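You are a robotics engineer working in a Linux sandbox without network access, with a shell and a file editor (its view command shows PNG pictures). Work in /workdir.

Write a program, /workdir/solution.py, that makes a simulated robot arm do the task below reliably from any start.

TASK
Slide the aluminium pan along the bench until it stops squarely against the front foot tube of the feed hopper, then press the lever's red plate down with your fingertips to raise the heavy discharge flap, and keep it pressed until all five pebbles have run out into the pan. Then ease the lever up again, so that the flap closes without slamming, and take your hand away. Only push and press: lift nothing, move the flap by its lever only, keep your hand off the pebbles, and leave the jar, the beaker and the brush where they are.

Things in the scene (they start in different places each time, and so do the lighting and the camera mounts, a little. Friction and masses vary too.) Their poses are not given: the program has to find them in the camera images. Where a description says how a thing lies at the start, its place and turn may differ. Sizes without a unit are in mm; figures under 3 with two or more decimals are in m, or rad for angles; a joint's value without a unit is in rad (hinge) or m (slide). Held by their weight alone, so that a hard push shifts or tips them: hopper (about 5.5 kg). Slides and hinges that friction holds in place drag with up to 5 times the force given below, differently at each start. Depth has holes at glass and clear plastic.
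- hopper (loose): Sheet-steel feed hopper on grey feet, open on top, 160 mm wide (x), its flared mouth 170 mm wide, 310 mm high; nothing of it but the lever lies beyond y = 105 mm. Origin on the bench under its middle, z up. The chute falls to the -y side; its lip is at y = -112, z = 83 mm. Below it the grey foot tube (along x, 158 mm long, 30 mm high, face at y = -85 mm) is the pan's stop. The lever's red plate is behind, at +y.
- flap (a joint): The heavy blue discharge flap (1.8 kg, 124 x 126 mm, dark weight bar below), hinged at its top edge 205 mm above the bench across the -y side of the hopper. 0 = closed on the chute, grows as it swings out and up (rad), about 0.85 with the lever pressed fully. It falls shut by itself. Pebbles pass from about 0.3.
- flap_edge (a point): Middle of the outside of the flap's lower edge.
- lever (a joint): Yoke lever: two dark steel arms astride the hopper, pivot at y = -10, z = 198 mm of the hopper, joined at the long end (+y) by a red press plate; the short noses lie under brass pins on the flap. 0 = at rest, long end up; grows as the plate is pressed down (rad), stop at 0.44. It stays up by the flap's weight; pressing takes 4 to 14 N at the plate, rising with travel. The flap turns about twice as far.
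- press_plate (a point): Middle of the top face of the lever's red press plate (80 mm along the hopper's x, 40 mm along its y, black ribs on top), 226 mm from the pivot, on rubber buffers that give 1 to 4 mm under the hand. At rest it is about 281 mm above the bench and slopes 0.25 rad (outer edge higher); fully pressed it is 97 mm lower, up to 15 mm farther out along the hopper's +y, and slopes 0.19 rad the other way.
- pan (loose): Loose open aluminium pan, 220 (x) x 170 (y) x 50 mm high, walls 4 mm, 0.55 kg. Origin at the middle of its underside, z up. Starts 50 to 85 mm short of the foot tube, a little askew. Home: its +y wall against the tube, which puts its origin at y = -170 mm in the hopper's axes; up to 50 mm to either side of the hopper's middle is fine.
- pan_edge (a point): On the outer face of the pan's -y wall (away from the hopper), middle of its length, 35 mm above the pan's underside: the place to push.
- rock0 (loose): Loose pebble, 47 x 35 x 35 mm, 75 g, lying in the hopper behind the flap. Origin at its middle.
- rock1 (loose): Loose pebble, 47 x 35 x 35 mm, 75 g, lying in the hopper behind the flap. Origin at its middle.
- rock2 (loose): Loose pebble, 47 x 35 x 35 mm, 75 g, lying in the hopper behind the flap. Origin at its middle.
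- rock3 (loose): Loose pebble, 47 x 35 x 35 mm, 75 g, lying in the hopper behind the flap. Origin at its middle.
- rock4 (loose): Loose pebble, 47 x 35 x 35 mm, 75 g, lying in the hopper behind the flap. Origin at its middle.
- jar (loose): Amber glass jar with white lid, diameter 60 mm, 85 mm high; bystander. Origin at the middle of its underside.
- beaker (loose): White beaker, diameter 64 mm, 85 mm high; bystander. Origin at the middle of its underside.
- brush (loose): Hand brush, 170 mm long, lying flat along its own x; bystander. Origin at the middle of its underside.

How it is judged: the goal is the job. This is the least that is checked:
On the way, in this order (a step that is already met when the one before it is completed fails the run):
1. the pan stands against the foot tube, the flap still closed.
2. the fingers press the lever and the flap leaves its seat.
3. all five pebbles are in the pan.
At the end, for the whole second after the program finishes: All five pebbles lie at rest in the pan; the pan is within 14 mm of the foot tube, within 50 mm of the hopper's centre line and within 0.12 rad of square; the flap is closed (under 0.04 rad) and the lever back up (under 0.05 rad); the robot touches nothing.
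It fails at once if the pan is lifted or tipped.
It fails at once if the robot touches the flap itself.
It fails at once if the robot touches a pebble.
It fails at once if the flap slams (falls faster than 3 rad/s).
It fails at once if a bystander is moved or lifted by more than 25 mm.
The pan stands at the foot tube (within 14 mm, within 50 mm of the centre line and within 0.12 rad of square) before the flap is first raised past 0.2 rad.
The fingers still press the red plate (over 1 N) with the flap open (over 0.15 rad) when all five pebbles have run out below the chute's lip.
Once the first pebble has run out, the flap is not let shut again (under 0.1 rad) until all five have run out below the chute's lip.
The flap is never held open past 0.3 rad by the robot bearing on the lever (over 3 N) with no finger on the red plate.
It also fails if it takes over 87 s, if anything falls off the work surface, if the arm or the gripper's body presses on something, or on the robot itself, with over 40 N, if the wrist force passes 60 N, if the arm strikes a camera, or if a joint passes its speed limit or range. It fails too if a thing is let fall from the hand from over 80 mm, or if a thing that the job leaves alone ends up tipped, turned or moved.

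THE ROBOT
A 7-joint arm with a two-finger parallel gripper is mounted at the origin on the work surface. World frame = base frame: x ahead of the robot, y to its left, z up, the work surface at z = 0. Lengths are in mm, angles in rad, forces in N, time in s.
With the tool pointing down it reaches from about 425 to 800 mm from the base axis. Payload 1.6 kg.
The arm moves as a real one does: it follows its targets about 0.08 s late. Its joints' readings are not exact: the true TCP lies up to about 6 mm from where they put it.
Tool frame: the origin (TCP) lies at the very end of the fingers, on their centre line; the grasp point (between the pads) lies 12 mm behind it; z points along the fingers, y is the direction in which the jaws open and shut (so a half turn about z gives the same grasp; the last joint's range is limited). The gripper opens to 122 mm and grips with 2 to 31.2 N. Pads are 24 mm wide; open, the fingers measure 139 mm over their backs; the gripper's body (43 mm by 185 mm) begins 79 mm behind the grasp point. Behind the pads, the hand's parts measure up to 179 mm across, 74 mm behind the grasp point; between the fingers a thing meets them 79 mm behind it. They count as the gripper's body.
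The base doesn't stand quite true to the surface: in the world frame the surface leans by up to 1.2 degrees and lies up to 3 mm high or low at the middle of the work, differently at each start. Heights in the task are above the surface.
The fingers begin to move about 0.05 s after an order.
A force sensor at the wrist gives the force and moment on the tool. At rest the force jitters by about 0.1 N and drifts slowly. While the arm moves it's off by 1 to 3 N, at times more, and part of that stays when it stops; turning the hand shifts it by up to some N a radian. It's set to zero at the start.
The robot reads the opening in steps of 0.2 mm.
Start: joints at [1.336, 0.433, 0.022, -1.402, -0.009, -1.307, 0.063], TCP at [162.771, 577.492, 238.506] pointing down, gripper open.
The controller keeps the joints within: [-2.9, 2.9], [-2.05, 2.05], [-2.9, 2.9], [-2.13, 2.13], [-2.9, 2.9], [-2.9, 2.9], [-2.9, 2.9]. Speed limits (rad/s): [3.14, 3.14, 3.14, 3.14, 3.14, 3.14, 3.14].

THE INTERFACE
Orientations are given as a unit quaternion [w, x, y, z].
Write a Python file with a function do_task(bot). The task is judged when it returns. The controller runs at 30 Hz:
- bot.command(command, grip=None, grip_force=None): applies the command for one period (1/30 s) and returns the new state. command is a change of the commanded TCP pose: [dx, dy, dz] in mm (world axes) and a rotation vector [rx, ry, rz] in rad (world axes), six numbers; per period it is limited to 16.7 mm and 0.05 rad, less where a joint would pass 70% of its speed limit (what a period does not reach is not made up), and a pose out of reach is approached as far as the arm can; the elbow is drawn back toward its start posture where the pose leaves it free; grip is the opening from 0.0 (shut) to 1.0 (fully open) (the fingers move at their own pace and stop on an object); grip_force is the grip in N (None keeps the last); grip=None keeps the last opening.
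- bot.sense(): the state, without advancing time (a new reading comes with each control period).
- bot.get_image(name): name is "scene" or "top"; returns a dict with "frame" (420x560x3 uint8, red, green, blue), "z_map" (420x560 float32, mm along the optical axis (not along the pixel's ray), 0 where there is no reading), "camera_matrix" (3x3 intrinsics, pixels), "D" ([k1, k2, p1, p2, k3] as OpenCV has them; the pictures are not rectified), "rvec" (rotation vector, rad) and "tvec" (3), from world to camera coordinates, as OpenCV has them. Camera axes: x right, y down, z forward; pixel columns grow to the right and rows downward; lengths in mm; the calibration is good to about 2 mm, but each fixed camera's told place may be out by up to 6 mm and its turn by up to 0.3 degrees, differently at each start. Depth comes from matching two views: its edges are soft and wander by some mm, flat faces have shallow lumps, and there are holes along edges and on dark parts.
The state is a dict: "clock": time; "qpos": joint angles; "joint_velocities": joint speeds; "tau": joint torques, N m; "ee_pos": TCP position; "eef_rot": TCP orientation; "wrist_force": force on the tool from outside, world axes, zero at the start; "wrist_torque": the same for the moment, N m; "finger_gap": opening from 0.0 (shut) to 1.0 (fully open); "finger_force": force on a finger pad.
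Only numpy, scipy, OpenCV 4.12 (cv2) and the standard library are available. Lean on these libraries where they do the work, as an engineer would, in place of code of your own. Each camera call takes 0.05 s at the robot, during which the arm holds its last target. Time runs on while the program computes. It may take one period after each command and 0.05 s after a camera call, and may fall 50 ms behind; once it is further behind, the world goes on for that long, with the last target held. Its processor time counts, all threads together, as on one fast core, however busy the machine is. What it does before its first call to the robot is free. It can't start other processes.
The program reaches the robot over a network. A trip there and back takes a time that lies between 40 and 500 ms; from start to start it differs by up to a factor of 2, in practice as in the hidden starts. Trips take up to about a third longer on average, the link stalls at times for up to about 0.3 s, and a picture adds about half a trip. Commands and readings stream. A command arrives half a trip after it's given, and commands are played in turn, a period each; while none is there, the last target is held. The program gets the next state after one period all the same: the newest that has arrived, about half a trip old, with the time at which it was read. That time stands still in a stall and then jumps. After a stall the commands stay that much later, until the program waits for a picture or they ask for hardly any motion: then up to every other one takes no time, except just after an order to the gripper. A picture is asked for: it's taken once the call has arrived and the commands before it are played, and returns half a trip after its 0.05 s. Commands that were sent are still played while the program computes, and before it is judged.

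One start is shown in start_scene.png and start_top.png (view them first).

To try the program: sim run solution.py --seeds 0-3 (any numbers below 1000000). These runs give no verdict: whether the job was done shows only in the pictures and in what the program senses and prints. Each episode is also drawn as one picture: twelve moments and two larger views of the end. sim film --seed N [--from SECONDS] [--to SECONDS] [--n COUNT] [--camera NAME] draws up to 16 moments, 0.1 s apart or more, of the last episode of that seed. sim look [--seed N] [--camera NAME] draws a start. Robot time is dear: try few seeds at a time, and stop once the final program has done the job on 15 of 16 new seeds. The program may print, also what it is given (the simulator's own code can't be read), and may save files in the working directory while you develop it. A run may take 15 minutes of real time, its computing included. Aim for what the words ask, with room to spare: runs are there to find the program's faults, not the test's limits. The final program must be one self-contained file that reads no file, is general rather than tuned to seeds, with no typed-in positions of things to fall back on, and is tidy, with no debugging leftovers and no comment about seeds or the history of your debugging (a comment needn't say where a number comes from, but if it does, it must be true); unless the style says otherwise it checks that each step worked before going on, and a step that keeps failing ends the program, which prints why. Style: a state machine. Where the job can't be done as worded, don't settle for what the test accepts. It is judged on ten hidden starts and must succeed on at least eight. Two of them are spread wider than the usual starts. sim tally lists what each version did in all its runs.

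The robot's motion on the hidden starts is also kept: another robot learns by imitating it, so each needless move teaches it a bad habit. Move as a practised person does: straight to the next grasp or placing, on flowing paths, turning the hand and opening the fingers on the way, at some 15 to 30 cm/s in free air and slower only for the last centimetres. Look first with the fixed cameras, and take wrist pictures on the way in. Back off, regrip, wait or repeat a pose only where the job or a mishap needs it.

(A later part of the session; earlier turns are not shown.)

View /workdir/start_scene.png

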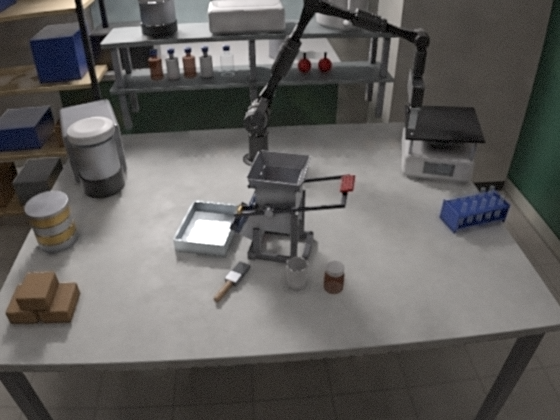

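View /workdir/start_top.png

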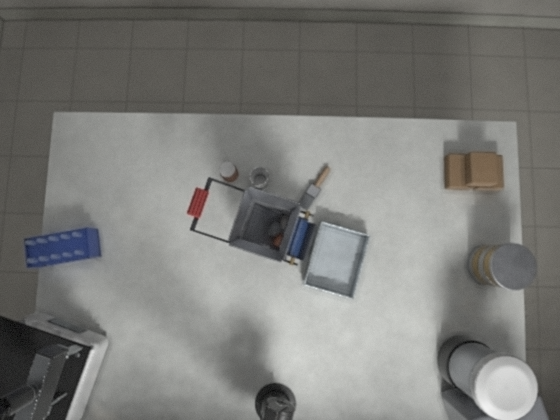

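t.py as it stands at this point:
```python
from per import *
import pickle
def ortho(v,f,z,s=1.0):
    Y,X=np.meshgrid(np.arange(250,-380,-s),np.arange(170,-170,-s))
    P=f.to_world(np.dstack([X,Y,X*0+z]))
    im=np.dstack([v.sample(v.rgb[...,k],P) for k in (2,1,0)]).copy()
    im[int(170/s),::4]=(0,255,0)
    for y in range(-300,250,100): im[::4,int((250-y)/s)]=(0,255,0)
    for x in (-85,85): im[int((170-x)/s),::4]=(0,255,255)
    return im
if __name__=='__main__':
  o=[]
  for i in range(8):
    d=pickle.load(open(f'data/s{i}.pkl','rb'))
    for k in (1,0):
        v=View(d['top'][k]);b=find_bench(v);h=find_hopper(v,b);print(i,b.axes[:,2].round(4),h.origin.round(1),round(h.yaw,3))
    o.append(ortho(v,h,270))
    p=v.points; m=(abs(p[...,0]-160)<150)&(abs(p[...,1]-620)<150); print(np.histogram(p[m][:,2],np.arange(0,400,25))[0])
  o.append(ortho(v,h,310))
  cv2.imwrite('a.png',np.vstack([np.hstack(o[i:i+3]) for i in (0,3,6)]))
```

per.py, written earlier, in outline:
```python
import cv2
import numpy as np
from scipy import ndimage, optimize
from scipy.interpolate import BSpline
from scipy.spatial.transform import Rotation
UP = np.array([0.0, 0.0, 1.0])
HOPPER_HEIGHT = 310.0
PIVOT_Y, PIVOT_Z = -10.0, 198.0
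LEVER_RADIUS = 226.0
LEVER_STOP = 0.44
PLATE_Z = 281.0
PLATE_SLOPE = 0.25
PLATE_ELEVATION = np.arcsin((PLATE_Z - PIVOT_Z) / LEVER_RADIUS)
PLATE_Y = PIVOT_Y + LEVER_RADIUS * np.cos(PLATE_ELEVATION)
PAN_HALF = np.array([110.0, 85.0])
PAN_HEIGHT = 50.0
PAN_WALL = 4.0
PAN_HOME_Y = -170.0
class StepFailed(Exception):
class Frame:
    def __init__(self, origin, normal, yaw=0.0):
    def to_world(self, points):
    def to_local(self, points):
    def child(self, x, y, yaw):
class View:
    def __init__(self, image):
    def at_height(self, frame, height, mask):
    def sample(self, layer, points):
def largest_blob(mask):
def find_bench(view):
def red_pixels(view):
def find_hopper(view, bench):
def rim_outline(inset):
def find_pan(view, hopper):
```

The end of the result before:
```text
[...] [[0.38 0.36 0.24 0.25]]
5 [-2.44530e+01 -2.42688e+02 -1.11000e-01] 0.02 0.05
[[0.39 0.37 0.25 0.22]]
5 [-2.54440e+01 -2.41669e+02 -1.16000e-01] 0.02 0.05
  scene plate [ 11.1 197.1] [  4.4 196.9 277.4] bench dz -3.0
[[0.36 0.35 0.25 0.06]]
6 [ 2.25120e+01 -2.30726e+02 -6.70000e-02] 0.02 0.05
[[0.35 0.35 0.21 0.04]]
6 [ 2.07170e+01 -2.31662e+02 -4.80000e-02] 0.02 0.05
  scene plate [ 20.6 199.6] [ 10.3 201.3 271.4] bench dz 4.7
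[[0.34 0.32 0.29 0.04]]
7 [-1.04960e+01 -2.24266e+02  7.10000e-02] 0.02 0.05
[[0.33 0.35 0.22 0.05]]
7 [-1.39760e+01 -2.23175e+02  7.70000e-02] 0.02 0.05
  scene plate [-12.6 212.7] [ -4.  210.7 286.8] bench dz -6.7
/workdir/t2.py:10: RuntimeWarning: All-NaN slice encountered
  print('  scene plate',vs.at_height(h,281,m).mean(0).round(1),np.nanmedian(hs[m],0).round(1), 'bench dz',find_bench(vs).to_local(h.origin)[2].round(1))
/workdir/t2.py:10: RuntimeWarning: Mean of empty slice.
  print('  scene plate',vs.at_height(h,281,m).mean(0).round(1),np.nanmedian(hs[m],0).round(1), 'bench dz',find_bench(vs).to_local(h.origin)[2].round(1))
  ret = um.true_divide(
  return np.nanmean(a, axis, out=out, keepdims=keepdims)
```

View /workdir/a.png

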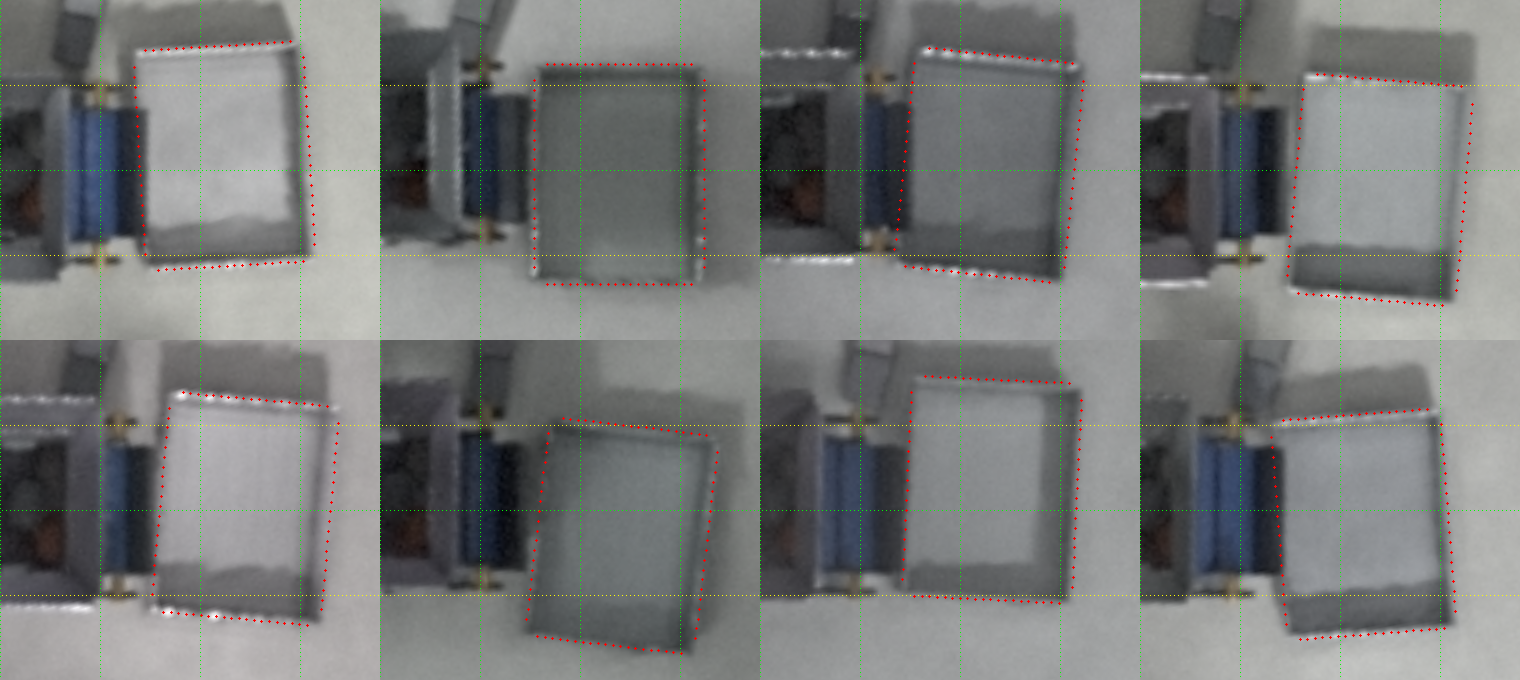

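```bash
cd /workdir; cat > t3.py <<'E'
from t import *
np.set_printoptions(suppress=True,precision=1)
o=[]
for i in range(8):
    d=pickle.load(open(f'data/s{i}.pkl','rb'))
    v=View(d['top'][0]);b=find_bench(v);h=find_hopper(v,b)
    vs=View(d['scene'][0]);bs=find_bench(vs)
    P=h.to_world([0,PLATE_Y,281])
    uv=cv2.projectPoints(P[None],vs.rvec,vs.tvec,vs.K,vs.D)[0].ravel()
    r,c=np.indices((420,560));m=largest_blob(ndimage.binary_closing(red_pixels(vs)&(np.hypot(c-uv[0],r-uv[1])<30),iterations=2))
    ray=vs.rays[m].mean(0);ray/=np.linalg.norm(ray);e=vs.eye+ray*((P-vs.eye)@ray)-P
    print(i,'miss',e,'depthpt',np.nanmedian(vs.points[m],0)-P,'n',(bs.axes[:,2]-b.axes[:,2])*1000,'dz',-bs.to_local(h.origin)[2].round(1),m.sum())
    ims=[]
    for w in (vs,v):
      for Q in (P,np.zeros(3)):
        if w is v and Q is P: continue
        uv=cv2.projectPoints(Q[None],w.rvec,w.tvec,w.K,w.D)[0].ravel()
        im=cv2.resize(cv2.getRectSubPix(w.rgb,(60,60),tuple(uv)),None,fx=4,fy=4,interpolation=2)[...,::-1].copy();cv2.circle(im,(120,120),2,(0,255,0),-1)
        if Q is not P:
            a=np.linspace(0,6.28,30)
            for u in cv2.projectPoints(np.c_[60*np.cos(a),60*np.sin(a),0*a],w.rvec,w.tvec,w.K,w.D)[0][:,0]: cv2.circle(im,tuple(((u-uv)*4+120).astype(int).tolist()),1,(0,255,0),-1)
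        ims.append(im)
    o.append(np.vstack(ims))
cv2.imwrite('a.png',np.hstack(o))
E
python3 t3.py
```

View /workdir/a.png

```text
0 miss [-2.1  1.5  4.1] depthpt [0.9 0.3 4.9] n [ 4.3 -3.2 -0.1] dz 6.7 109
1 miss [  7.7  -6.  -16.5] depthpt [  6.3  -9.8 -16.1] n [-2.5  1.4  0. ] dz -8.0 224
2 miss [ 14.7  -2.8 -23.2] depthpt [ 26.1  -4.7 -16.7] n [ 4.6 -5.4 -0.1] dz -2.5 5
3 miss [ 18.4   0.1 -29.8] depthpt [nan nan nan] n [-1.8 -3.3 -0. ] dz -10.8 2
4 miss [nan nan nan] depthpt [nan nan nan] n [ 0.7 -2.2 -0. ] dz 18.1 0
5 miss [ 2.9 -2.  -5.4] depthpt [ 4.3 -4.1 -3.7] n [1.8 3.2 0.1] dz 3.0 168
6 miss [ 6.9  2.8 -9.2] depthpt [ 9.7  0.4 -9.6] n [-1.3 -4.4  0. ] dz -4.7 187
7 miss [-0.  10.4  6.5] depthpt [-2.6 10.7  6.1] n [ 7.9 -1.2  0.1] dz 6.7 22
/workdir/t3.py:12: RuntimeWarning: All-NaN slice encountered
  print(i,'miss',e,'depthpt',np.nanmedian(vs.points[m],0)-P,'n',(bs.axes[:,2]-b.axes[:,2])*1000,'dz',-bs.to_local(h.origin)[2].round(1),m.sum())
/workdir/t3.py:11: RuntimeWarning: Mean of empty slice.
  ray=vs.rays[m].mean(0);ray/=np.linalg.norm(ray);e=vs.eye+ray*((P-vs.eye)@ray)-P
numpy/_core/_methods.py:136: RuntimeWarning: invalid value encountered in divide
  ret = um.true_divide(
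numpy/lib/_nanfunctions_impl.py:1214: RuntimeWarning: Mean of empty slice
  return np.nanmean(a, axis, out=out, keepdims=keepdims)
```

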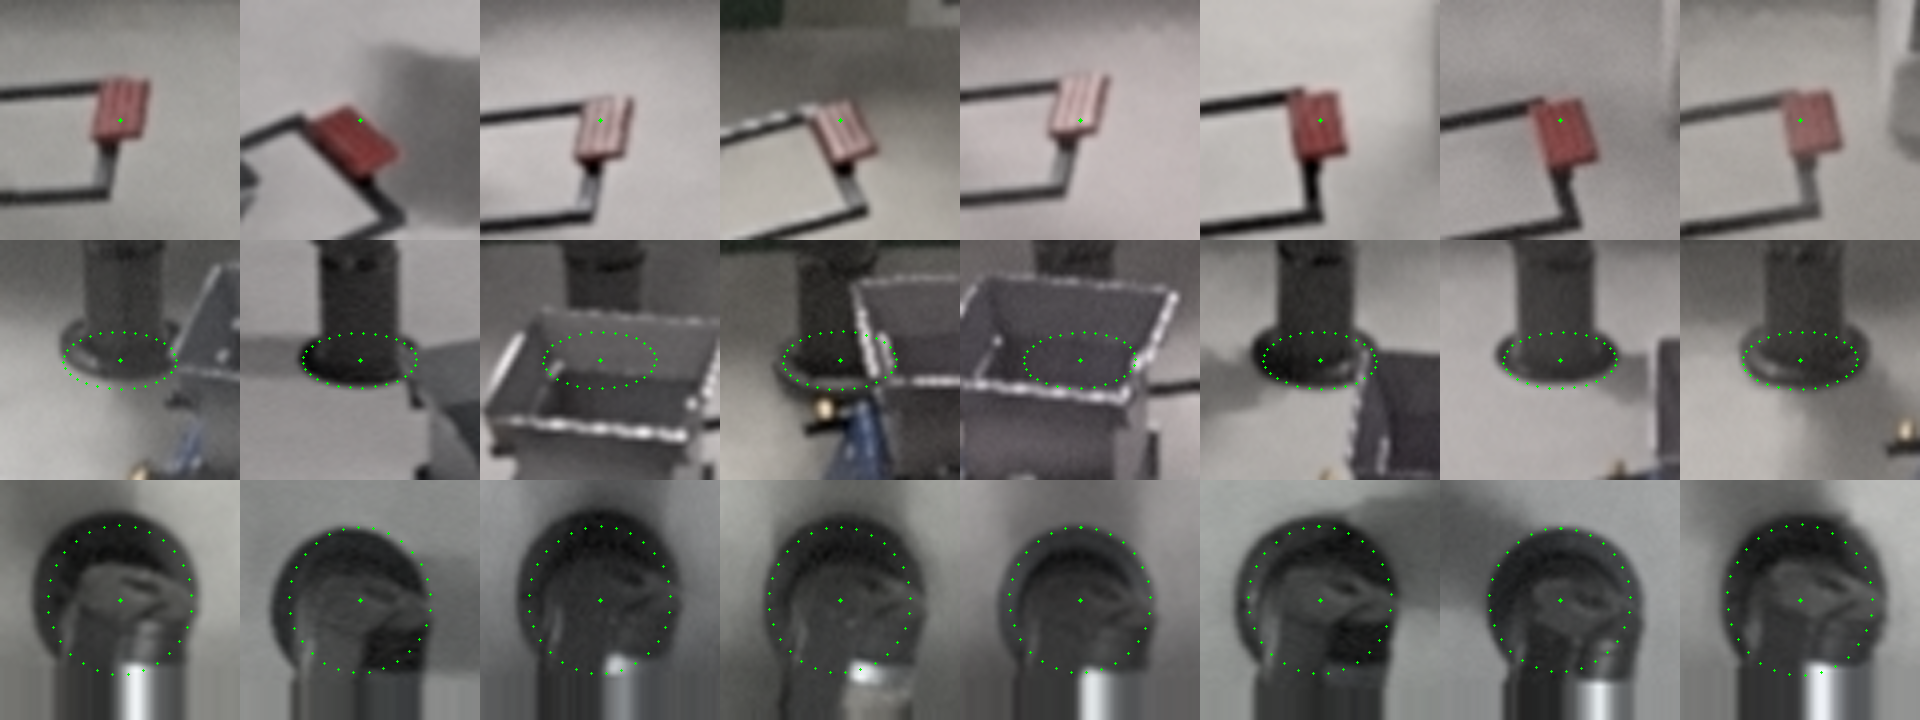

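```bash
cd /workdir; cat > mot.py <<'E'


PERIOD = 1 / 30


class Arm:
    def __init__(self, bot):
        self.bot = bot
        self.state = bot.sense()
        self.target = np.array(self.state["ee_pos"], float)
        self.turn = Rotation.from_quat(np.roll(self.state["eef_rot"], -1))

    def step(self, target=None, turn=None, grip=None):
        target = self.target if target is None else target
        turn = self.turn if turn is None else turn
        delta = np.concatenate([target - self.target, (turn * self.turn.inv()).as_rotvec()])
        self.state = self.bot.command(delta, grip=grip)
        self.target, self.turn = target, turn

    def wait(self, s):
        for _ in range(round(s/PERIOD)): self.step()

    def follow(self, path, speed, turn=None, grip=None, v0=0, v1=0, acc=600):
        s = np.r_[0, np.cumsum(np.linalg.norm(np.diff(path, axis=0), axis=1))]
        v = np.minimum(speed, np.sqrt(np.minimum(v0**2 + 2*acc*s, v1**2 + 2*acc*(s[-1]-s))))
        t = np.r_[0, np.cumsum(2*np.diff(s)/(v[1:]+v[:-1]))]
        r0 = self.turn
        swing = np.zeros(3) if turn is None else (turn*r0.inv()).as_rotvec()
        for u in np.linspace(0, 1, int(np.ceil(t[-1]/PERIOD))+1)[1:]:
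            w = min(1, u/0.85); w = w*w*(3-2*w)
            self.step(np.array([np.interp(u*t[-1], t, c) for c in path.T]), Rotation.from_rotvec(swing*w)*r0, grip)

def curve(points):
    k = min(3, len(points)-1)
    knots = np.r_[np.zeros(k), np.linspace(0, 1, len(points)-k+1), np.ones(k)]
    return BSpline(knots, np.array(points), k)(np.linspace(0, 1, 400))

def arc(h, a0, a1):
    a = PLATE_ELEVATION - np.linspace(a0, a1, 200)
    return h.to_world(np.c_[0*a, PIVOT_Y+LEVER_RADIUS*np.cos(a), PIVOT_Z+LEVER_RADIUS*np.sin(a)])

def do_task(bot):
    arm = Arm(bot)
    v = View(bot.get_image('top')); b = find_bench(v); h = find_hopper(v, b); p = find_pan(v, h)
    print(h.origin, h.yaw, p)
    bot.note('h', (h.origin, h.axes))
    down = Rotation.from_matrix(h.axes @ np.array([[0,1,0],[1,0,0],[0,0,-1.]]))
    W = h.to_world
    y0 = p[1]-85-12-30
    arm.follow(curve([arm.target, arm.target+[60,-30,130], W([0,220,400]), W([0,-60,400]), W([p[0],y0,380]), W([p[0],y0-10,150]), W([p[0],y0,25])]), 280, down)
    arm.wait(0.7); bot.get_image('scene')
    f0 = arm.state['wrist_force']
    while h.to_local(arm.target)[1] < -245 and (f0-arm.state['wrist_force'])@h.axes[:,1] < 10:
        arm.step(arm.target+h.axes[:,1]*(1.5 if h.to_local(arm.target)[1] < -282 else 0.5))
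    arm.wait(0.5); bot.get_image('top'); bot.get_image('scene')
    arm.follow(curve([arm.target, W([p[0],-295,35]), W([p[0],-300,150]), W([0,-230,390]), W([0,0,390]), W([0,200,390]), W([0,200,310])]), 280, grip=0)
    arm.wait(0.7); print(find_pan(View(bot.get_image('top')),h)); bot.get_image('scene')
    arm.follow(curve([arm.target, W([0,PLATE_Y,281])]), 40, v1=40)
    arm.follow(arc(h,0,0.36), 40, v0=40)
    for i in range(3):
        bot.get_image('top'); bot.get_image('scene'); arm.wait(0.7)
    arm.follow(arc(h,0.36,0), 40, v1=40)
    arm.follow(curve([arm.target, W([0,210,350])]), 100, v0=40)
    bot.get_image('top'); bot.get_image('scene')
E
cat > harness.py <<'E'


import pickle as _pk
_do = do_task
class _B:
    def __init__(s, b): s.b=b; s.log=[]; s.im=[]; s.n={}; s.c=np.array(b.sense()['ee_pos'],float)
    def note(s,k,v): s.n[k]=v
    def sense(s): return s.b.sense()
    def command(s,c,grip=None,grip_force=None):
        st=s.b.command(c,grip=grip,grip_force=grip_force); s.c=s.c+c[:3]; s.log.append((s.c,st)); return st
    def get_image(s,n):
        i=s.b.get_image(n); s.im.append((n,len(s.log),i)); return i
def do_task(bot):
    b=_B(bot)
    try: _do(b)
    finally:
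        k=int(abs(np.ravel(b.im[0][2]['tvec'])[0])*1000); print('log',k)
        _pk.dump((b.log,b.im,b.n),open(f'data/r{k}.pkl','wb'))
E
cat per.py mot.py harness.py > dev.py; sim run dev.py --seeds 0-1
```

```text
seed 0: ran (24.85 s, 0.17 s of it while the program computed)
  peaks (forces smoothed over 0.04 s; joint_speed as a share of its limit): {'wrist_N': 11.81, 'joint_speed': 0.22}
  printed:
    [[0.37 0.35 0.3  0.05]]
    [500.56873011 115.7209102    3.40438876] -0.30743522254041483 [ 1.44172597e+01 -2.24041192e+02  5.96722322e-02]
    [[0.3  0.31 0.3  0.03]]
    [ 2.79956327e+01 -1.70995201e+02 -8.48707705e-05]
    log 2726
seed 1: ran (25.19 s, 0.11 s of it while the program computed)
  peaks (forces smoothed over 0.04 s; joint_speed as a share of its limit): {'wrist_N': 12.56, 'joint_speed': 0.21}
  printed:
    [[0.32 0.35 0.18 0.11]]
    [585.31212772 104.69341113   3.53134969] 0.27477004372802494 [-3.98512085e+00 -2.38996633e+02  9.72466709e-05]
    [[0.32 0.29 0.24 0.  ]]
    [ 9.99643671e+00 -1.66954008e+02 -4.04058154e-04]
    log 26131
seed 0 drawn, picture: /workdir/pics/film_10_0.png
seed 1 drawn, picture: /workdir/pics/film_10_1.png
2 run
```

View /workdir/pics/film_10_0.png

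```bash
cd /workdir; cat > an.py <<'E'
from per import *
import pickle,sys
np.set_printoptions(suppress=True,precision=1,linewidth=200,floatmode='fixed')
def load(k):
    log,im,n=pickle.load(open(f'data/r{k}.pkl','rb'))
    v=View(im[0][2]);h=find_hopper(v,find_bench(v));return log,im,h
if __name__=='__main__':
    log,im,h=load(sys.argv[1]);st=int(sys.argv[2])
    a,b=(int(sys.argv[3]),int(sys.argv[4])) if len(sys.argv)>3 else (0,len(log))
    for i in range(a,min(b,len(log)),st):
        c,s=log[i];R=Rotation.from_quat(np.roll(s['eef_rot'],-1)).as_matrix()
        e=Rotation.from_matrix(h.axes.T@R@np.array([[0,1,0],[1,0,0],[0,0,-1.]])).as_rotvec()*1000
        print(i,'%.2f'%s['clock'],h.to_local(c),'err',(s['ee_pos']-c)@h.axes,'F',s['wrist_force']@h.axes,'rot',e.astype(int),'q4,7 %.2f %.2f'%tuple(s['qpos'][[3,6]]))
E
python3 an.py 2726 6
cat > ims.py <<'E'
from an import *
rows=[]
for k in sys.argv[1:]:
    log,im,h=load(k)
    for n in ('top','scene'):
        r=[]
        for nn,i,c in im:
            if nn!=n: continue
            v=View(c);uv=cv2.projectPoints(h.to_world([[0,-30,170.]]),v.rvec,v.tvec,v.K,v.D)[0].ravel()
            r.append(cv2.resize(cv2.getRectSubPix(v.rgb,(220,150),tuple(uv)),None,fx=2.2,fy=2.2,interpolation=2)[...,::-1])
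        rows.append(np.hstack([r[j] for j in (1,2,3,5)]))
cv2.imwrite('a.png',np.vstack(rows))
E
python3 ims.py 2726 26131
```

View /workdir/a.png

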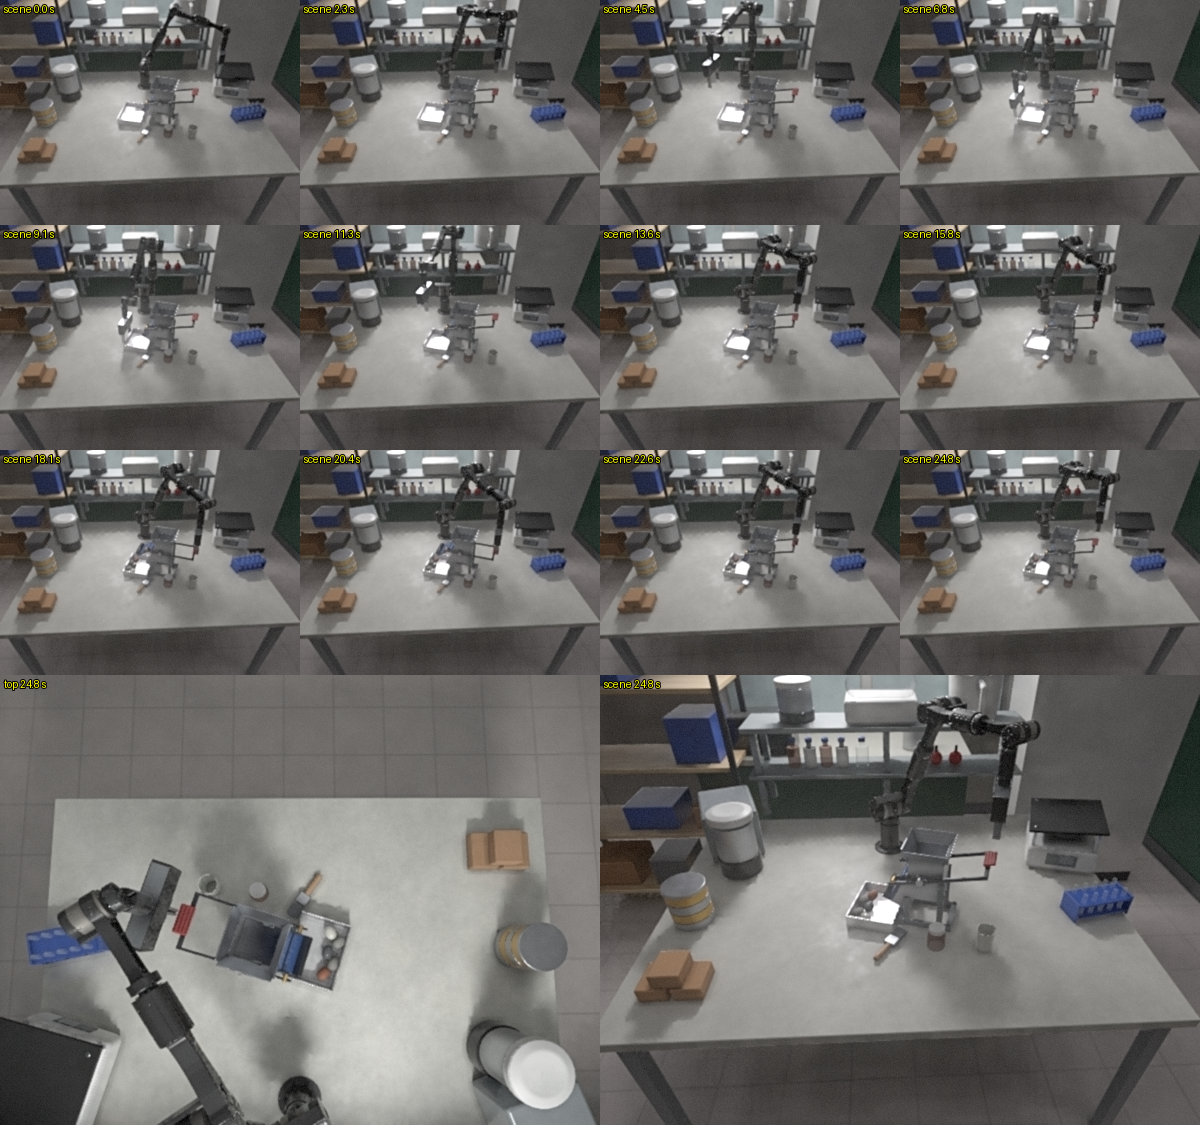

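```text
0 0.25 [-467.0  340.3  223.4] err [-0.6  0.7 -0.1] F [0.1 0.3 1.2] rot [-19   1  34] q4,7 -1.40 0.06
6 0.45 [-459.7  339.2  236.5] err [ -7.7   1.3 -12.7] F [0.0 0.4 0.7] rot [-22   0  37] q4,7 -1.40 0.06
12 0.66 [-435.7  334.6  268.0] err [-21.0   4.4 -25.3] F [-0.9  0.7  0.6] rot [-18  -2  38] q4,7 -1.38 0.05
18 0.86 [-394.2  324.7  303.3] err [-33.1   9.4 -24.8] F [ 0.7 -0.9  0.6] rot [-12  -5  35] q4,7 -1.33 -0.00
24 1.06 [-347.0  311.4  330.0] err [-36.6  12.4 -16.3] F [-0.6  1.3  1.0] rot [-9 -6 31] q4,7 -1.28 -0.08
30 1.26 [-297.2  295.4  349.7] err [-38.5  14.6 -10.2] F [-0.9  0.2  0.7] rot [-8 -6 29] q4,7 -1.24 -0.16
36 1.45 [-246.5  276.8  364.2] err [-41.2  17.5  -6.4] F [ 0.3 -1.0  0.8] rot [-7 -6 27] q4,7 -1.21 -0.25
42 1.66 [-195.9  255.4  374.8] err [-38.9  19.2  -2.4] F [0.6 0.5 1.7] rot [-6 -6 25] q4,7 -1.18 -0.35
48 1.86 [-146.5  230.5  382.5] err [-38.2  21.5   2.4] F [ 1.6 -0.4  0.5] rot [-2 -8 23] q4,7 -1.15 -0.45
54 2.06 [-99.7 200.6 388.3] err [-36.5  24.8   7.5] F [0.3 0.6 1.2] rot [  3 -11  21] q4,7 -1.12 -0.55
60 2.26 [-58.7 163.0 393.1] err [-31.6  31.5   8.4] F [0.6 1.4 2.1] rot [  4 -12  19] q4,7 -1.10 -0.65
66 2.45 [-27.6 116.9 396.6] err [-23.6  41.6   7.4] F [-0.5  1.3  0.2] rot [  2 -11  16] q4,7 -1.10 -0.74
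72 2.66 [ -8.8  64.3 398.4] err [-9.4 47.1  8.3] F [0.5 0.6 0.7] rot [  3 -12  14] q4,7 -1.12 -0.84
78 2.86 [ -0.6   9.1 398.4] err [-0.2 49.1 10.1] F [ 0.6 -0.3  1.2] rot [  4 -12  12] q4,7 -1.17 -0.94
84 3.06 [  2.0 -46.8 397.2] err [ 4.5 49.3 11.7] F [0.4 0.7 2.4] rot [  5 -13   9] q4,7 -1.24 -1.03
90 3.26 [   3.6 -102.6  394.9] err [ 4.8 48.9 13.1] F [1.0 0.8 1.2] rot [  6 -13   7] q4,7 -1.30 -1.13
96 3.46 [   5.5 -158.3  390.0] err [ 3.1 48.1 15.8] F [0.2 0.6 1.1] rot [  5 -10   5] q4,7 -1.35 -1.23
102 3.66 [   7.8 -213.1  379.5] err [ 2.8 47.3 20.9] F [-0.8 -0.3  0.0] rot [  6 -10   3] q4,7 -1.39 -1.35
108 3.86 [  10.1 -264.8  358.9] err [ 2.8 44.4 30.1] F [0.6 0.7 0.7] rot [  7 -11   2] q4,7 -1.43 -1.47
114 4.06 [  12.1 -307.3  323.1] err [ 2.3 35.3 46.6] F [ 0.5 -0.4  2.9] rot [  9 -18   0] q4,7 -1.47 -1.58
120 4.26 [  13.3 -333.9  274.2] err [ 3.2 19.5 58.1] F [ 0.7 -0.8  2.5] rot [  9 -19  -6] q4,7 -1.54 -1.68
126 4.45 [  14.0 -347.9  220.1] err [ 4.1  7.9 64.5] F [ 0.7  1.3 -0.2] rot [  9 -19 -10] q4,7 -1.63 -1.74
132 4.66 [  14.3 -354.0  164.6] err [ 4.7 -1.5 63.6] F [ 1.1 -0.8  0.6] rot [  8 -19 -14] q4,7 -1.72 -1.79
138 4.86 [  14.4 -355.2  108.7] err [ 6.1 -5.4 63.8] F [ 1.3 -0.5  0.8] rot [  8 -19 -13] q4,7 -1.81 -1.82
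144 5.06 [  14.4 -353.3   58.2] err [ 7.4 -7.8 58.2] F [ 0.4 -0.9  0.0] rot [  8 -19 -12] q4,7 -1.88 -1.84
150 5.26 [  14.4 -351.5   30.5] err [ 7.9 -7.4 37.6] F [ 0.8 -0.5  0.8] rot [  8 -17 -11] q4,7 -1.93 -1.86
156 5.46 [  14.4 -351.0   25.0] err [ 8.1 -5.4 17.4] F [-0.2 -0.2  0.9] rot [  8 -17 -10] q4,7 -1.95 -1.87
162 5.66 [  14.4 -351.0   25.0] err [ 6.3 -1.2  9.3] F [0.2 0.5 1.1] rot [  9 -11  -3] q4,7 -1.96 -1.87
168 5.86 [  14.4 -351.0   25.0] err [5.6 1.4 7.4] F [ 0.1 -0.2  0.9] rot [10 -8  2] q4,7 -1.96 -1.87
174 6.06 [  14.4 -351.0   25.0] err [5.2 1.7 6.7] F [0.3 0.6 0.9] rot [10 -7  1] q4,7 -1.96 -1.87
180 6.40 [  14.4 -343.5   25.0] err [ 4.4 -6.7  6.3] F [0.1 0.2 0.6] rot [10 -6 -5] q4,7 -1.96 -1.86
186 6.60 [  14.4 -334.5   25.0] err [ 3.5 -9.0  5.0] F [-0.2 -0.3  0.7] rot [10 -3 -9] q4,7 -1.97 -1.85
192 6.80 [  14.4 -325.5   25.0] err [ 3.7 -5.5  3.9] F [-0.1 -0.2  0.5] rot [10 -1 -2] q4,7 -1.97 -1.83
198 6.99 [  14.4 -316.5   25.0] err [ 4.5 -6.3  5.0] F [-0.2 -0.6  0.3] rot [ 6 -4 10] q4,7 -1.98 -1.82
204 7.20 [  14.4 -307.5   25.0] err [ 4.9 -9.8  6.2] F [-0.7 -1.4  0.0] rot [ 3 -7  7] q4,7 -1.98 -1.79
210 7.39 [  14.4 -298.5   25.0] err [ 5.4 -5.9  6.5] F [-0.4 -0.8  1.3] rot [11 -9 -5] q4,7 -1.98 -1.77
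216 7.59 [  14.4 -289.5   25.0] err [ 5.5 -5.5  6.7] F [ 0.2 -0.5  0.2] rot [11 -9 -6] q4,7 -1.98 -1.75
222 7.80 [  14.4 -280.5   25.0] err [ 5.1 -5.3  6.7] F [ 0.2 -0.2  0.8] rot [10 -8 -3] q4,7 -1.99 -1.73
228 8.00 [  14.4 -277.5   25.0] err [ 4.9 -1.2  6.8] F [-0.0 -0.6  0.9] rot [10 -7 -1] q4,7 -1.99 -1.71
234 8.19 [  14.4 -274.5   25.0] err [ 4.8 -2.7  6.7] F [ 0.1 -0.6  1.3] rot [ 8 -7 -2] q4,7 -1.99 -1.71
240 8.40 [  14.4 -271.5   25.0] err [ 4.6 -2.7  6.7] F [ 0.2 -1.2  1.6] rot [ 8 -6 -1] q4,7 -1.99 -1.70
246 8.60 [  14.4 -268.5   25.0] err [ 4.5 -2.3  6.7] F [ 0.3 -1.2  1.2] rot [ 9 -6 -1] q4,7 -1.99 -1.69
252 8.80 [  14.4 -265.5   25.0] err [ 4.7 -2.9  6.7] F [ 0.1 -1.5  0.8] rot [ 6 -6  0] q4,7 -1.99 -1.68
258 9.00 [  14.4 -262.5   25.0] err [ 4.9 -5.5  6.8] F [ 1.1 -4.1 -0.8] rot [ 5 -8  2] q4,7 -1.99 -1.69
264 9.20 [  14.4 -259.5   25.0] err [ 4.9 -8.5  7.0] F [ 1.6 -7.7 -1.5] rot [ 2 -8  2] q4,7 -1.99 -1.68
270 9.39 [  14.4 -257.5   25.0] err [  4.9 -10.4   7.1] F [  1.6 -11.1  -1.1] rot [ 0 -9  2] q4,7 -1.99 -1.68
276 9.60 [  14.4 -257.5   25.0] err [  4.9 -10.5   7.1] F [  1.8 -11.7  -1.0] rot [-1 -9  2] q4,7 -1.99 -1.68
282 9.80 [  14.4 -257.5   25.0] err [  4.9 -10.4   7.1] F [  1.7 -11.6  -1.1] rot [-1 -9  2] q4,7 -1.99 -1.68
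288 10.23 [  14.4 -265.2   27.9] err [ 1.0 -2.8  3.5] F [ -3.7 -11.1  -1.2] rot [0 0 2] q4,7 -1.99 -1.68
294 10.43 [  14.3 -285.0   51.5] err [ -2.4  16.8 -14.6] F [-0.1 -0.2 -1.3] rot [15 10  1] q4,7 -1.99 -1.69
300 10.63 [  13.6 -292.4  103.0] err [  2.5  13.7 -27.7] F [ 2.2 -1.1  0.7] rot [23  0 -7] q4,7 -1.95 -1.70
306 10.82 [  12.1 -287.5  158.3] err [  3.2   5.2 -32.3] F [ 0.3 -1.7  0.3] rot [24 -1 -9] q4,7 -1.90 -1.68
312 11.03 [   9.9 -277.0  212.8] err [  3.4   1.0 -29.2] F [ 1.1 -0.7  1.5] rot [ 24  -2 -10] q4,7 -1.83 -1.63
318 11.23 [   7.2 -260.3  265.7] err [  3.3  -3.6 -28.1] F [-1.0  1.3  1.3] rot [ 24  -2 -10] q4,7 -1.75 -1.58
324 11.43 [   4.5 -235.0  314.9] err [  3.2 -10.6 -27.6] F [ 0.8 -1.9 -1.7] rot [24 -1 -8] q4,7 -1.67 -1.52
330 11.63 [   2.1 -196.8  354.9] err [  2.4 -18.5 -18.7] F [ 0.3 -0.9  3.0] rot [24  0 -8] q4,7 -1.58 -1.44
336 11.82 [   0.7 -146.5  377.7] err [  0.2 -28.6  -8.6] F [-1.6 -1.3  1.8] rot [22  3 -8] q4,7 -1.50 -1.34
342 12.03 [  0.2 -91.8 387.1] err [ -2.5 -29.6   3.3] F [-0.0 -1.3  0.3] rot [23  0 -6] q4,7 -1.44 -1.22
348 12.23 [  0.0 -36.4 389.7] err [ -4.0 -29.9   7.3] F [-0.1  0.4  1.6] rot [21  1 -3] q4,7 -1.39 -1.11
354 12.43 [ -0.0  19.2 390.0] err [ -5.8 -28.5   8.6] F [-0.9  0.5  1.8] rot [20  2  1] q4,7 -1.33 -1.00
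360 12.63 [ -0.0  74.7 388.9] err [ -6.8 -28.8   9.9] F [-1.0  0.7  1.8] rot [19  3  2] q4,7 -1.26 -0.90
366 12.83 [ -0.0 129.8 382.3] err [ -7.4 -28.8  14.3] F [-1.5  0.1  2.0] rot [18  4  3] q4,7 -1.17 -0.81
372 13.03 [ -0.0 179.5 359.6] err [ -8.0 -24.7  26.1] F [ 0.7 -0.2  2.2] rot [17  5  3] q4,7 -1.09 -0.73
378 13.23 [  0.0 198.5 326.0] err [-5.8 -1.0 30.2] F [0.3 1.6 0.1] rot [23  0  6] q4,7 -1.07 -0.68
384 13.43 [ -0.0 200.0 310.9] err [-4.5  7.7 17.9] F [-1.0  1.2  1.5] rot [23 -2  6] q4,7 -1.12 -0.68
390 13.63 [ -0.0 200.0 310.0] err [0.4 1.3 8.9] F [-0.6 -0.3  0.6] rot [10 -2  0] q4,7 -1.13 -0.68
396 13.83 [ -0.0 200.0 310.0] err [2.9 0.9 7.3] F [-0.2  0.1  1.0] rot [10 -5 -1] q4,7 -1.13 -0.68
402 14.03 [ -0.0 200.0 310.0] err [ 5.0 -0.8  6.5] F [-0.3  0.5  1.1] rot [ 8 -6 -3] q4,7 -1.13 -0.69
408 14.53 [ -0.0 200.0 308.7] err [ 4.5 -0.4  7.3] F [-0.0  0.4  1.2] rot [ 9 -6 -2] q4,7 -1.13 -0.69
414 14.72 [  0.0 200.1 300.8] err [ 5.3  0.6 12.4] F [ 0.1 -0.3  1.4] rot [12 -8 -2] q4,7 -1.14 -0.69
420 14.93 [  0.0 200.1 292.9] err [ 4.9  0.4 11.4] F [ 0.3 -0.2  0.6] rot [10 -7 -1] q4,7 -1.16 -0.69
426 15.12 [  0.0 200.2 285.0] err [ 4.8  0.2 11.1] F [-0.3  0.4  1.1] rot [10 -7 -2] q4,7 -1.17 -0.69
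432 15.32 [ -0.0 201.6 277.3] err [ 4.7 -1.3 10.8] F [-0.5  0.1  0.6] rot [10 -6 -2] q4,7 -1.19 -0.69
438 15.53 [ -0.0 204.3 269.9] err [ 4.7 -1.5 11.2] F [-0.3 -0.2  2.0] rot [10 -7  0] q4,7 -1.20 -0.69
444 15.72 [ -0.0 206.6 262.4] err [ 4.8 -2.1 13.6] F [-0.7 -1.1  5.8] rot [10 -8  4] q4,7 -1.21 -0.70
450 15.93 [ -0.0 208.7 254.8] err [ 4.8 -1.8 13.7] F [-1.1 -1.0  5.4] rot [10 -8  5] q4,7 -1.21 -0.70
456 16.12 [ -0.0 210.6 247.2] err [ 4.8 -1.5 13.9] F [-1.2 -1.2  6.0] rot [11 -8  5] q4,7 -1.22 -0.69
462 16.32 [  0.0 212.2 239.4] err [ 4.8 -1.1 14.2] F [-1.1 -1.2  6.7] rot [11 -8  5] q4,7 -1.23 -0.69
468 16.52 [  0.0 213.5 231.7] err [ 4.8 -1.0 15.6] F [-1.8 -1.1  7.7] rot [12 -9  5] q4,7 -1.24 -0.69
474 16.73 [  0.0 214.5 223.9] err [ 5.1 -0.8 18.1] F [-2.2 -0.8  8.2] rot [ 13 -10   5] q4,7 -1.25 -0.69
480 16.92 [  0.0 215.3 216.0] err [ 5.2 -0.2 18.8] F [-1.5 -1.3  8.5] rot [ 14 -11   5] q4,7 -1.26 -0.69
486 17.12 [ -0.0 215.8 208.2] err [ 5.2  0.4 18.8] F [-1.9 -0.6 10.6] rot [ 14 -11   5] q4,7 -1.27 -0.69
492 17.32 [ -0.0 216.0 201.6] err [ 5.2  1.0 18.1] F [-2.3 -0.6 10.3] rot [ 15 -12   3] q4,7 -1.28 -0.69
498 17.82 [ -0.0 216.0 201.6] err [ 5.3  1.6 11.8] F [-1.6 -0.6  9.8] rot [ 16 -12   1] q4,7 -1.29 -0.69
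504 18.02 [ -0.0 216.0 201.6] err [ 5.3  1.6 11.8] F [-1.4 -0.4  9.8] rot [ 16 -12   0] q4,7 -1.29 -0.69
510 18.23 [ -0.0 216.0 201.6] err [ 5.3  1.6 11.8] F [-1.3 -0.5  9.7] rot [ 16 -12   0] q4,7 -1.29 -0.69
516 18.65 [ -0.0 216.0 201.6] err [ 5.3  1.6 11.7] F [-1.3 -0.2 10.0] rot [ 16 -12   0] q4,7 -1.29 -0.69
522 18.86 [ -0.0 216.0 201.6] err [ 5.3  1.6 11.7] F [-1.2 -0.1 10.2] rot [ 16 -12   0] q4,7 -1.29 -0.69
528 19.05 [ -0.0 216.0 201.6] err [ 5.3  1.6 11.6] F [-1.0 -0.1 10.3] rot [ 16 -12   0] q4,7 -1.29 -0.69
534 19.26 [ -0.0 216.0 201.6] err [ 5.3  1.6 11.6] F [-1.2 -0.1 10.3] rot [ 16 -12   0] q4,7 -1.29 -0.69
540 19.68 [ -0.0 216.0 201.6] err [ 5.3  1.6 11.6] F [-1.0 -0.0 10.3] rot [ 16 -13   0] q4,7 -1.29 -0.69
546 19.88 [ -0.0 216.0 201.6] err [ 5.3  1.5 11.6] F [-1.0  0.1 10.3] rot [ 16 -13   0] q4,7 -1.29 -0.69
552 20.07 [ -0.0 216.0 201.6] err [ 5.3  1.5 11.6] F [-0.9  0.1 10.3] rot [ 16 -13   0] q4,7 -1.29 -0.69
558 20.28 [  0.0 215.9 204.2] err [5.3 1.6 9.0] F [-0.9  0.1 10.3] rot [ 16 -13   0] q4,7 -1.29 -0.69
564 20.48 [  0.0 215.6 212.1] err [5.2 1.9 2.5] F [-0.3  0.7  8.4] rot [ 15 -11   2] q4,7 -1.29 -0.69
570 20.68 [ -0.0 214.9 219.9] err [ 5.2  2.1 -0.6] F [0.4 0.8 7.9] rot [11 -8  3] q4,7 -1.27 -0.69
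576 20.88 [  0.0 214.0 227.8] err [ 5.2  2.5 -3.7] F [0.6 0.4 7.7] rot [ 8 -7  5] q4,7 -1.26 -0.70
582 21.08 [ -0.0 212.9 235.6] err [ 5.2  2.8 -4.1] F [ 0.8 -0.2  6.9] rot [ 7 -7  5] q4,7 -1.25 -0.70
588 21.27 [ -0.0 211.4 243.3] err [ 5.2  3.1 -4.8] F [0.4 0.5 6.8] rot [ 7 -7  5] q4,7 -1.24 -0.70
594 21.48 [ -0.0 209.7 251.0] err [ 5.2  3.4 -4.9] F [0.1 0.2 6.0] rot [ 7 -6  5] q4,7 -1.23 -0.70
600 21.68 [  0.0 207.7 258.6] err [ 5.2  3.7 -5.1] F [0.2 1.2 5.5] rot [ 7 -6  4] q4,7 -1.22 -0.70
606 21.88 [ -0.0 205.5 266.2] err [ 5.2  4.1 -5.4] F [0.6 0.7 5.4] rot [ 7 -6  4] q4,7 -1.21 -0.70
612 22.08 [  0.0 203.0 273.6] err [ 5.1  4.3 -5.3] F [1.7 1.2 4.8] rot [ 7 -5 -3] q4,7 -1.20 -0.70
618 22.15 [  0.0 200.2 281.0] err [ 5.1  5.8 -8.8] F [1.2 1.9 3.9] rot [ 7 -5 -4] q4,7 -1.20 -0.70
624 22.48 [  0.0 202.5 297.3] err [  3.6  -1.8 -16.3] F [-0.4  0.2  1.2] rot [ 5 -1 -2] q4,7 -1.19 -0.70
630 22.68 [  0.0 205.3 316.5] err [  3.5  -5.7 -24.2] F [-0.2 -0.5  1.2] rot [ 4  0 -2] q4,7 -1.17 -0.71
636 22.88 [ -0.0 208.0 335.8] err [  4.3  -4.5 -22.3] F [0.4 1.2 0.9] rot [ 9 -5 -1] q4,7 -1.12 -0.70
642 23.08 [ -0.0 210.0 349.7] err [  4.2  -3.7 -14.8] F [-0.9  0.2  1.5] rot [12 -8 -1] q4,7 -1.07 -0.70
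```

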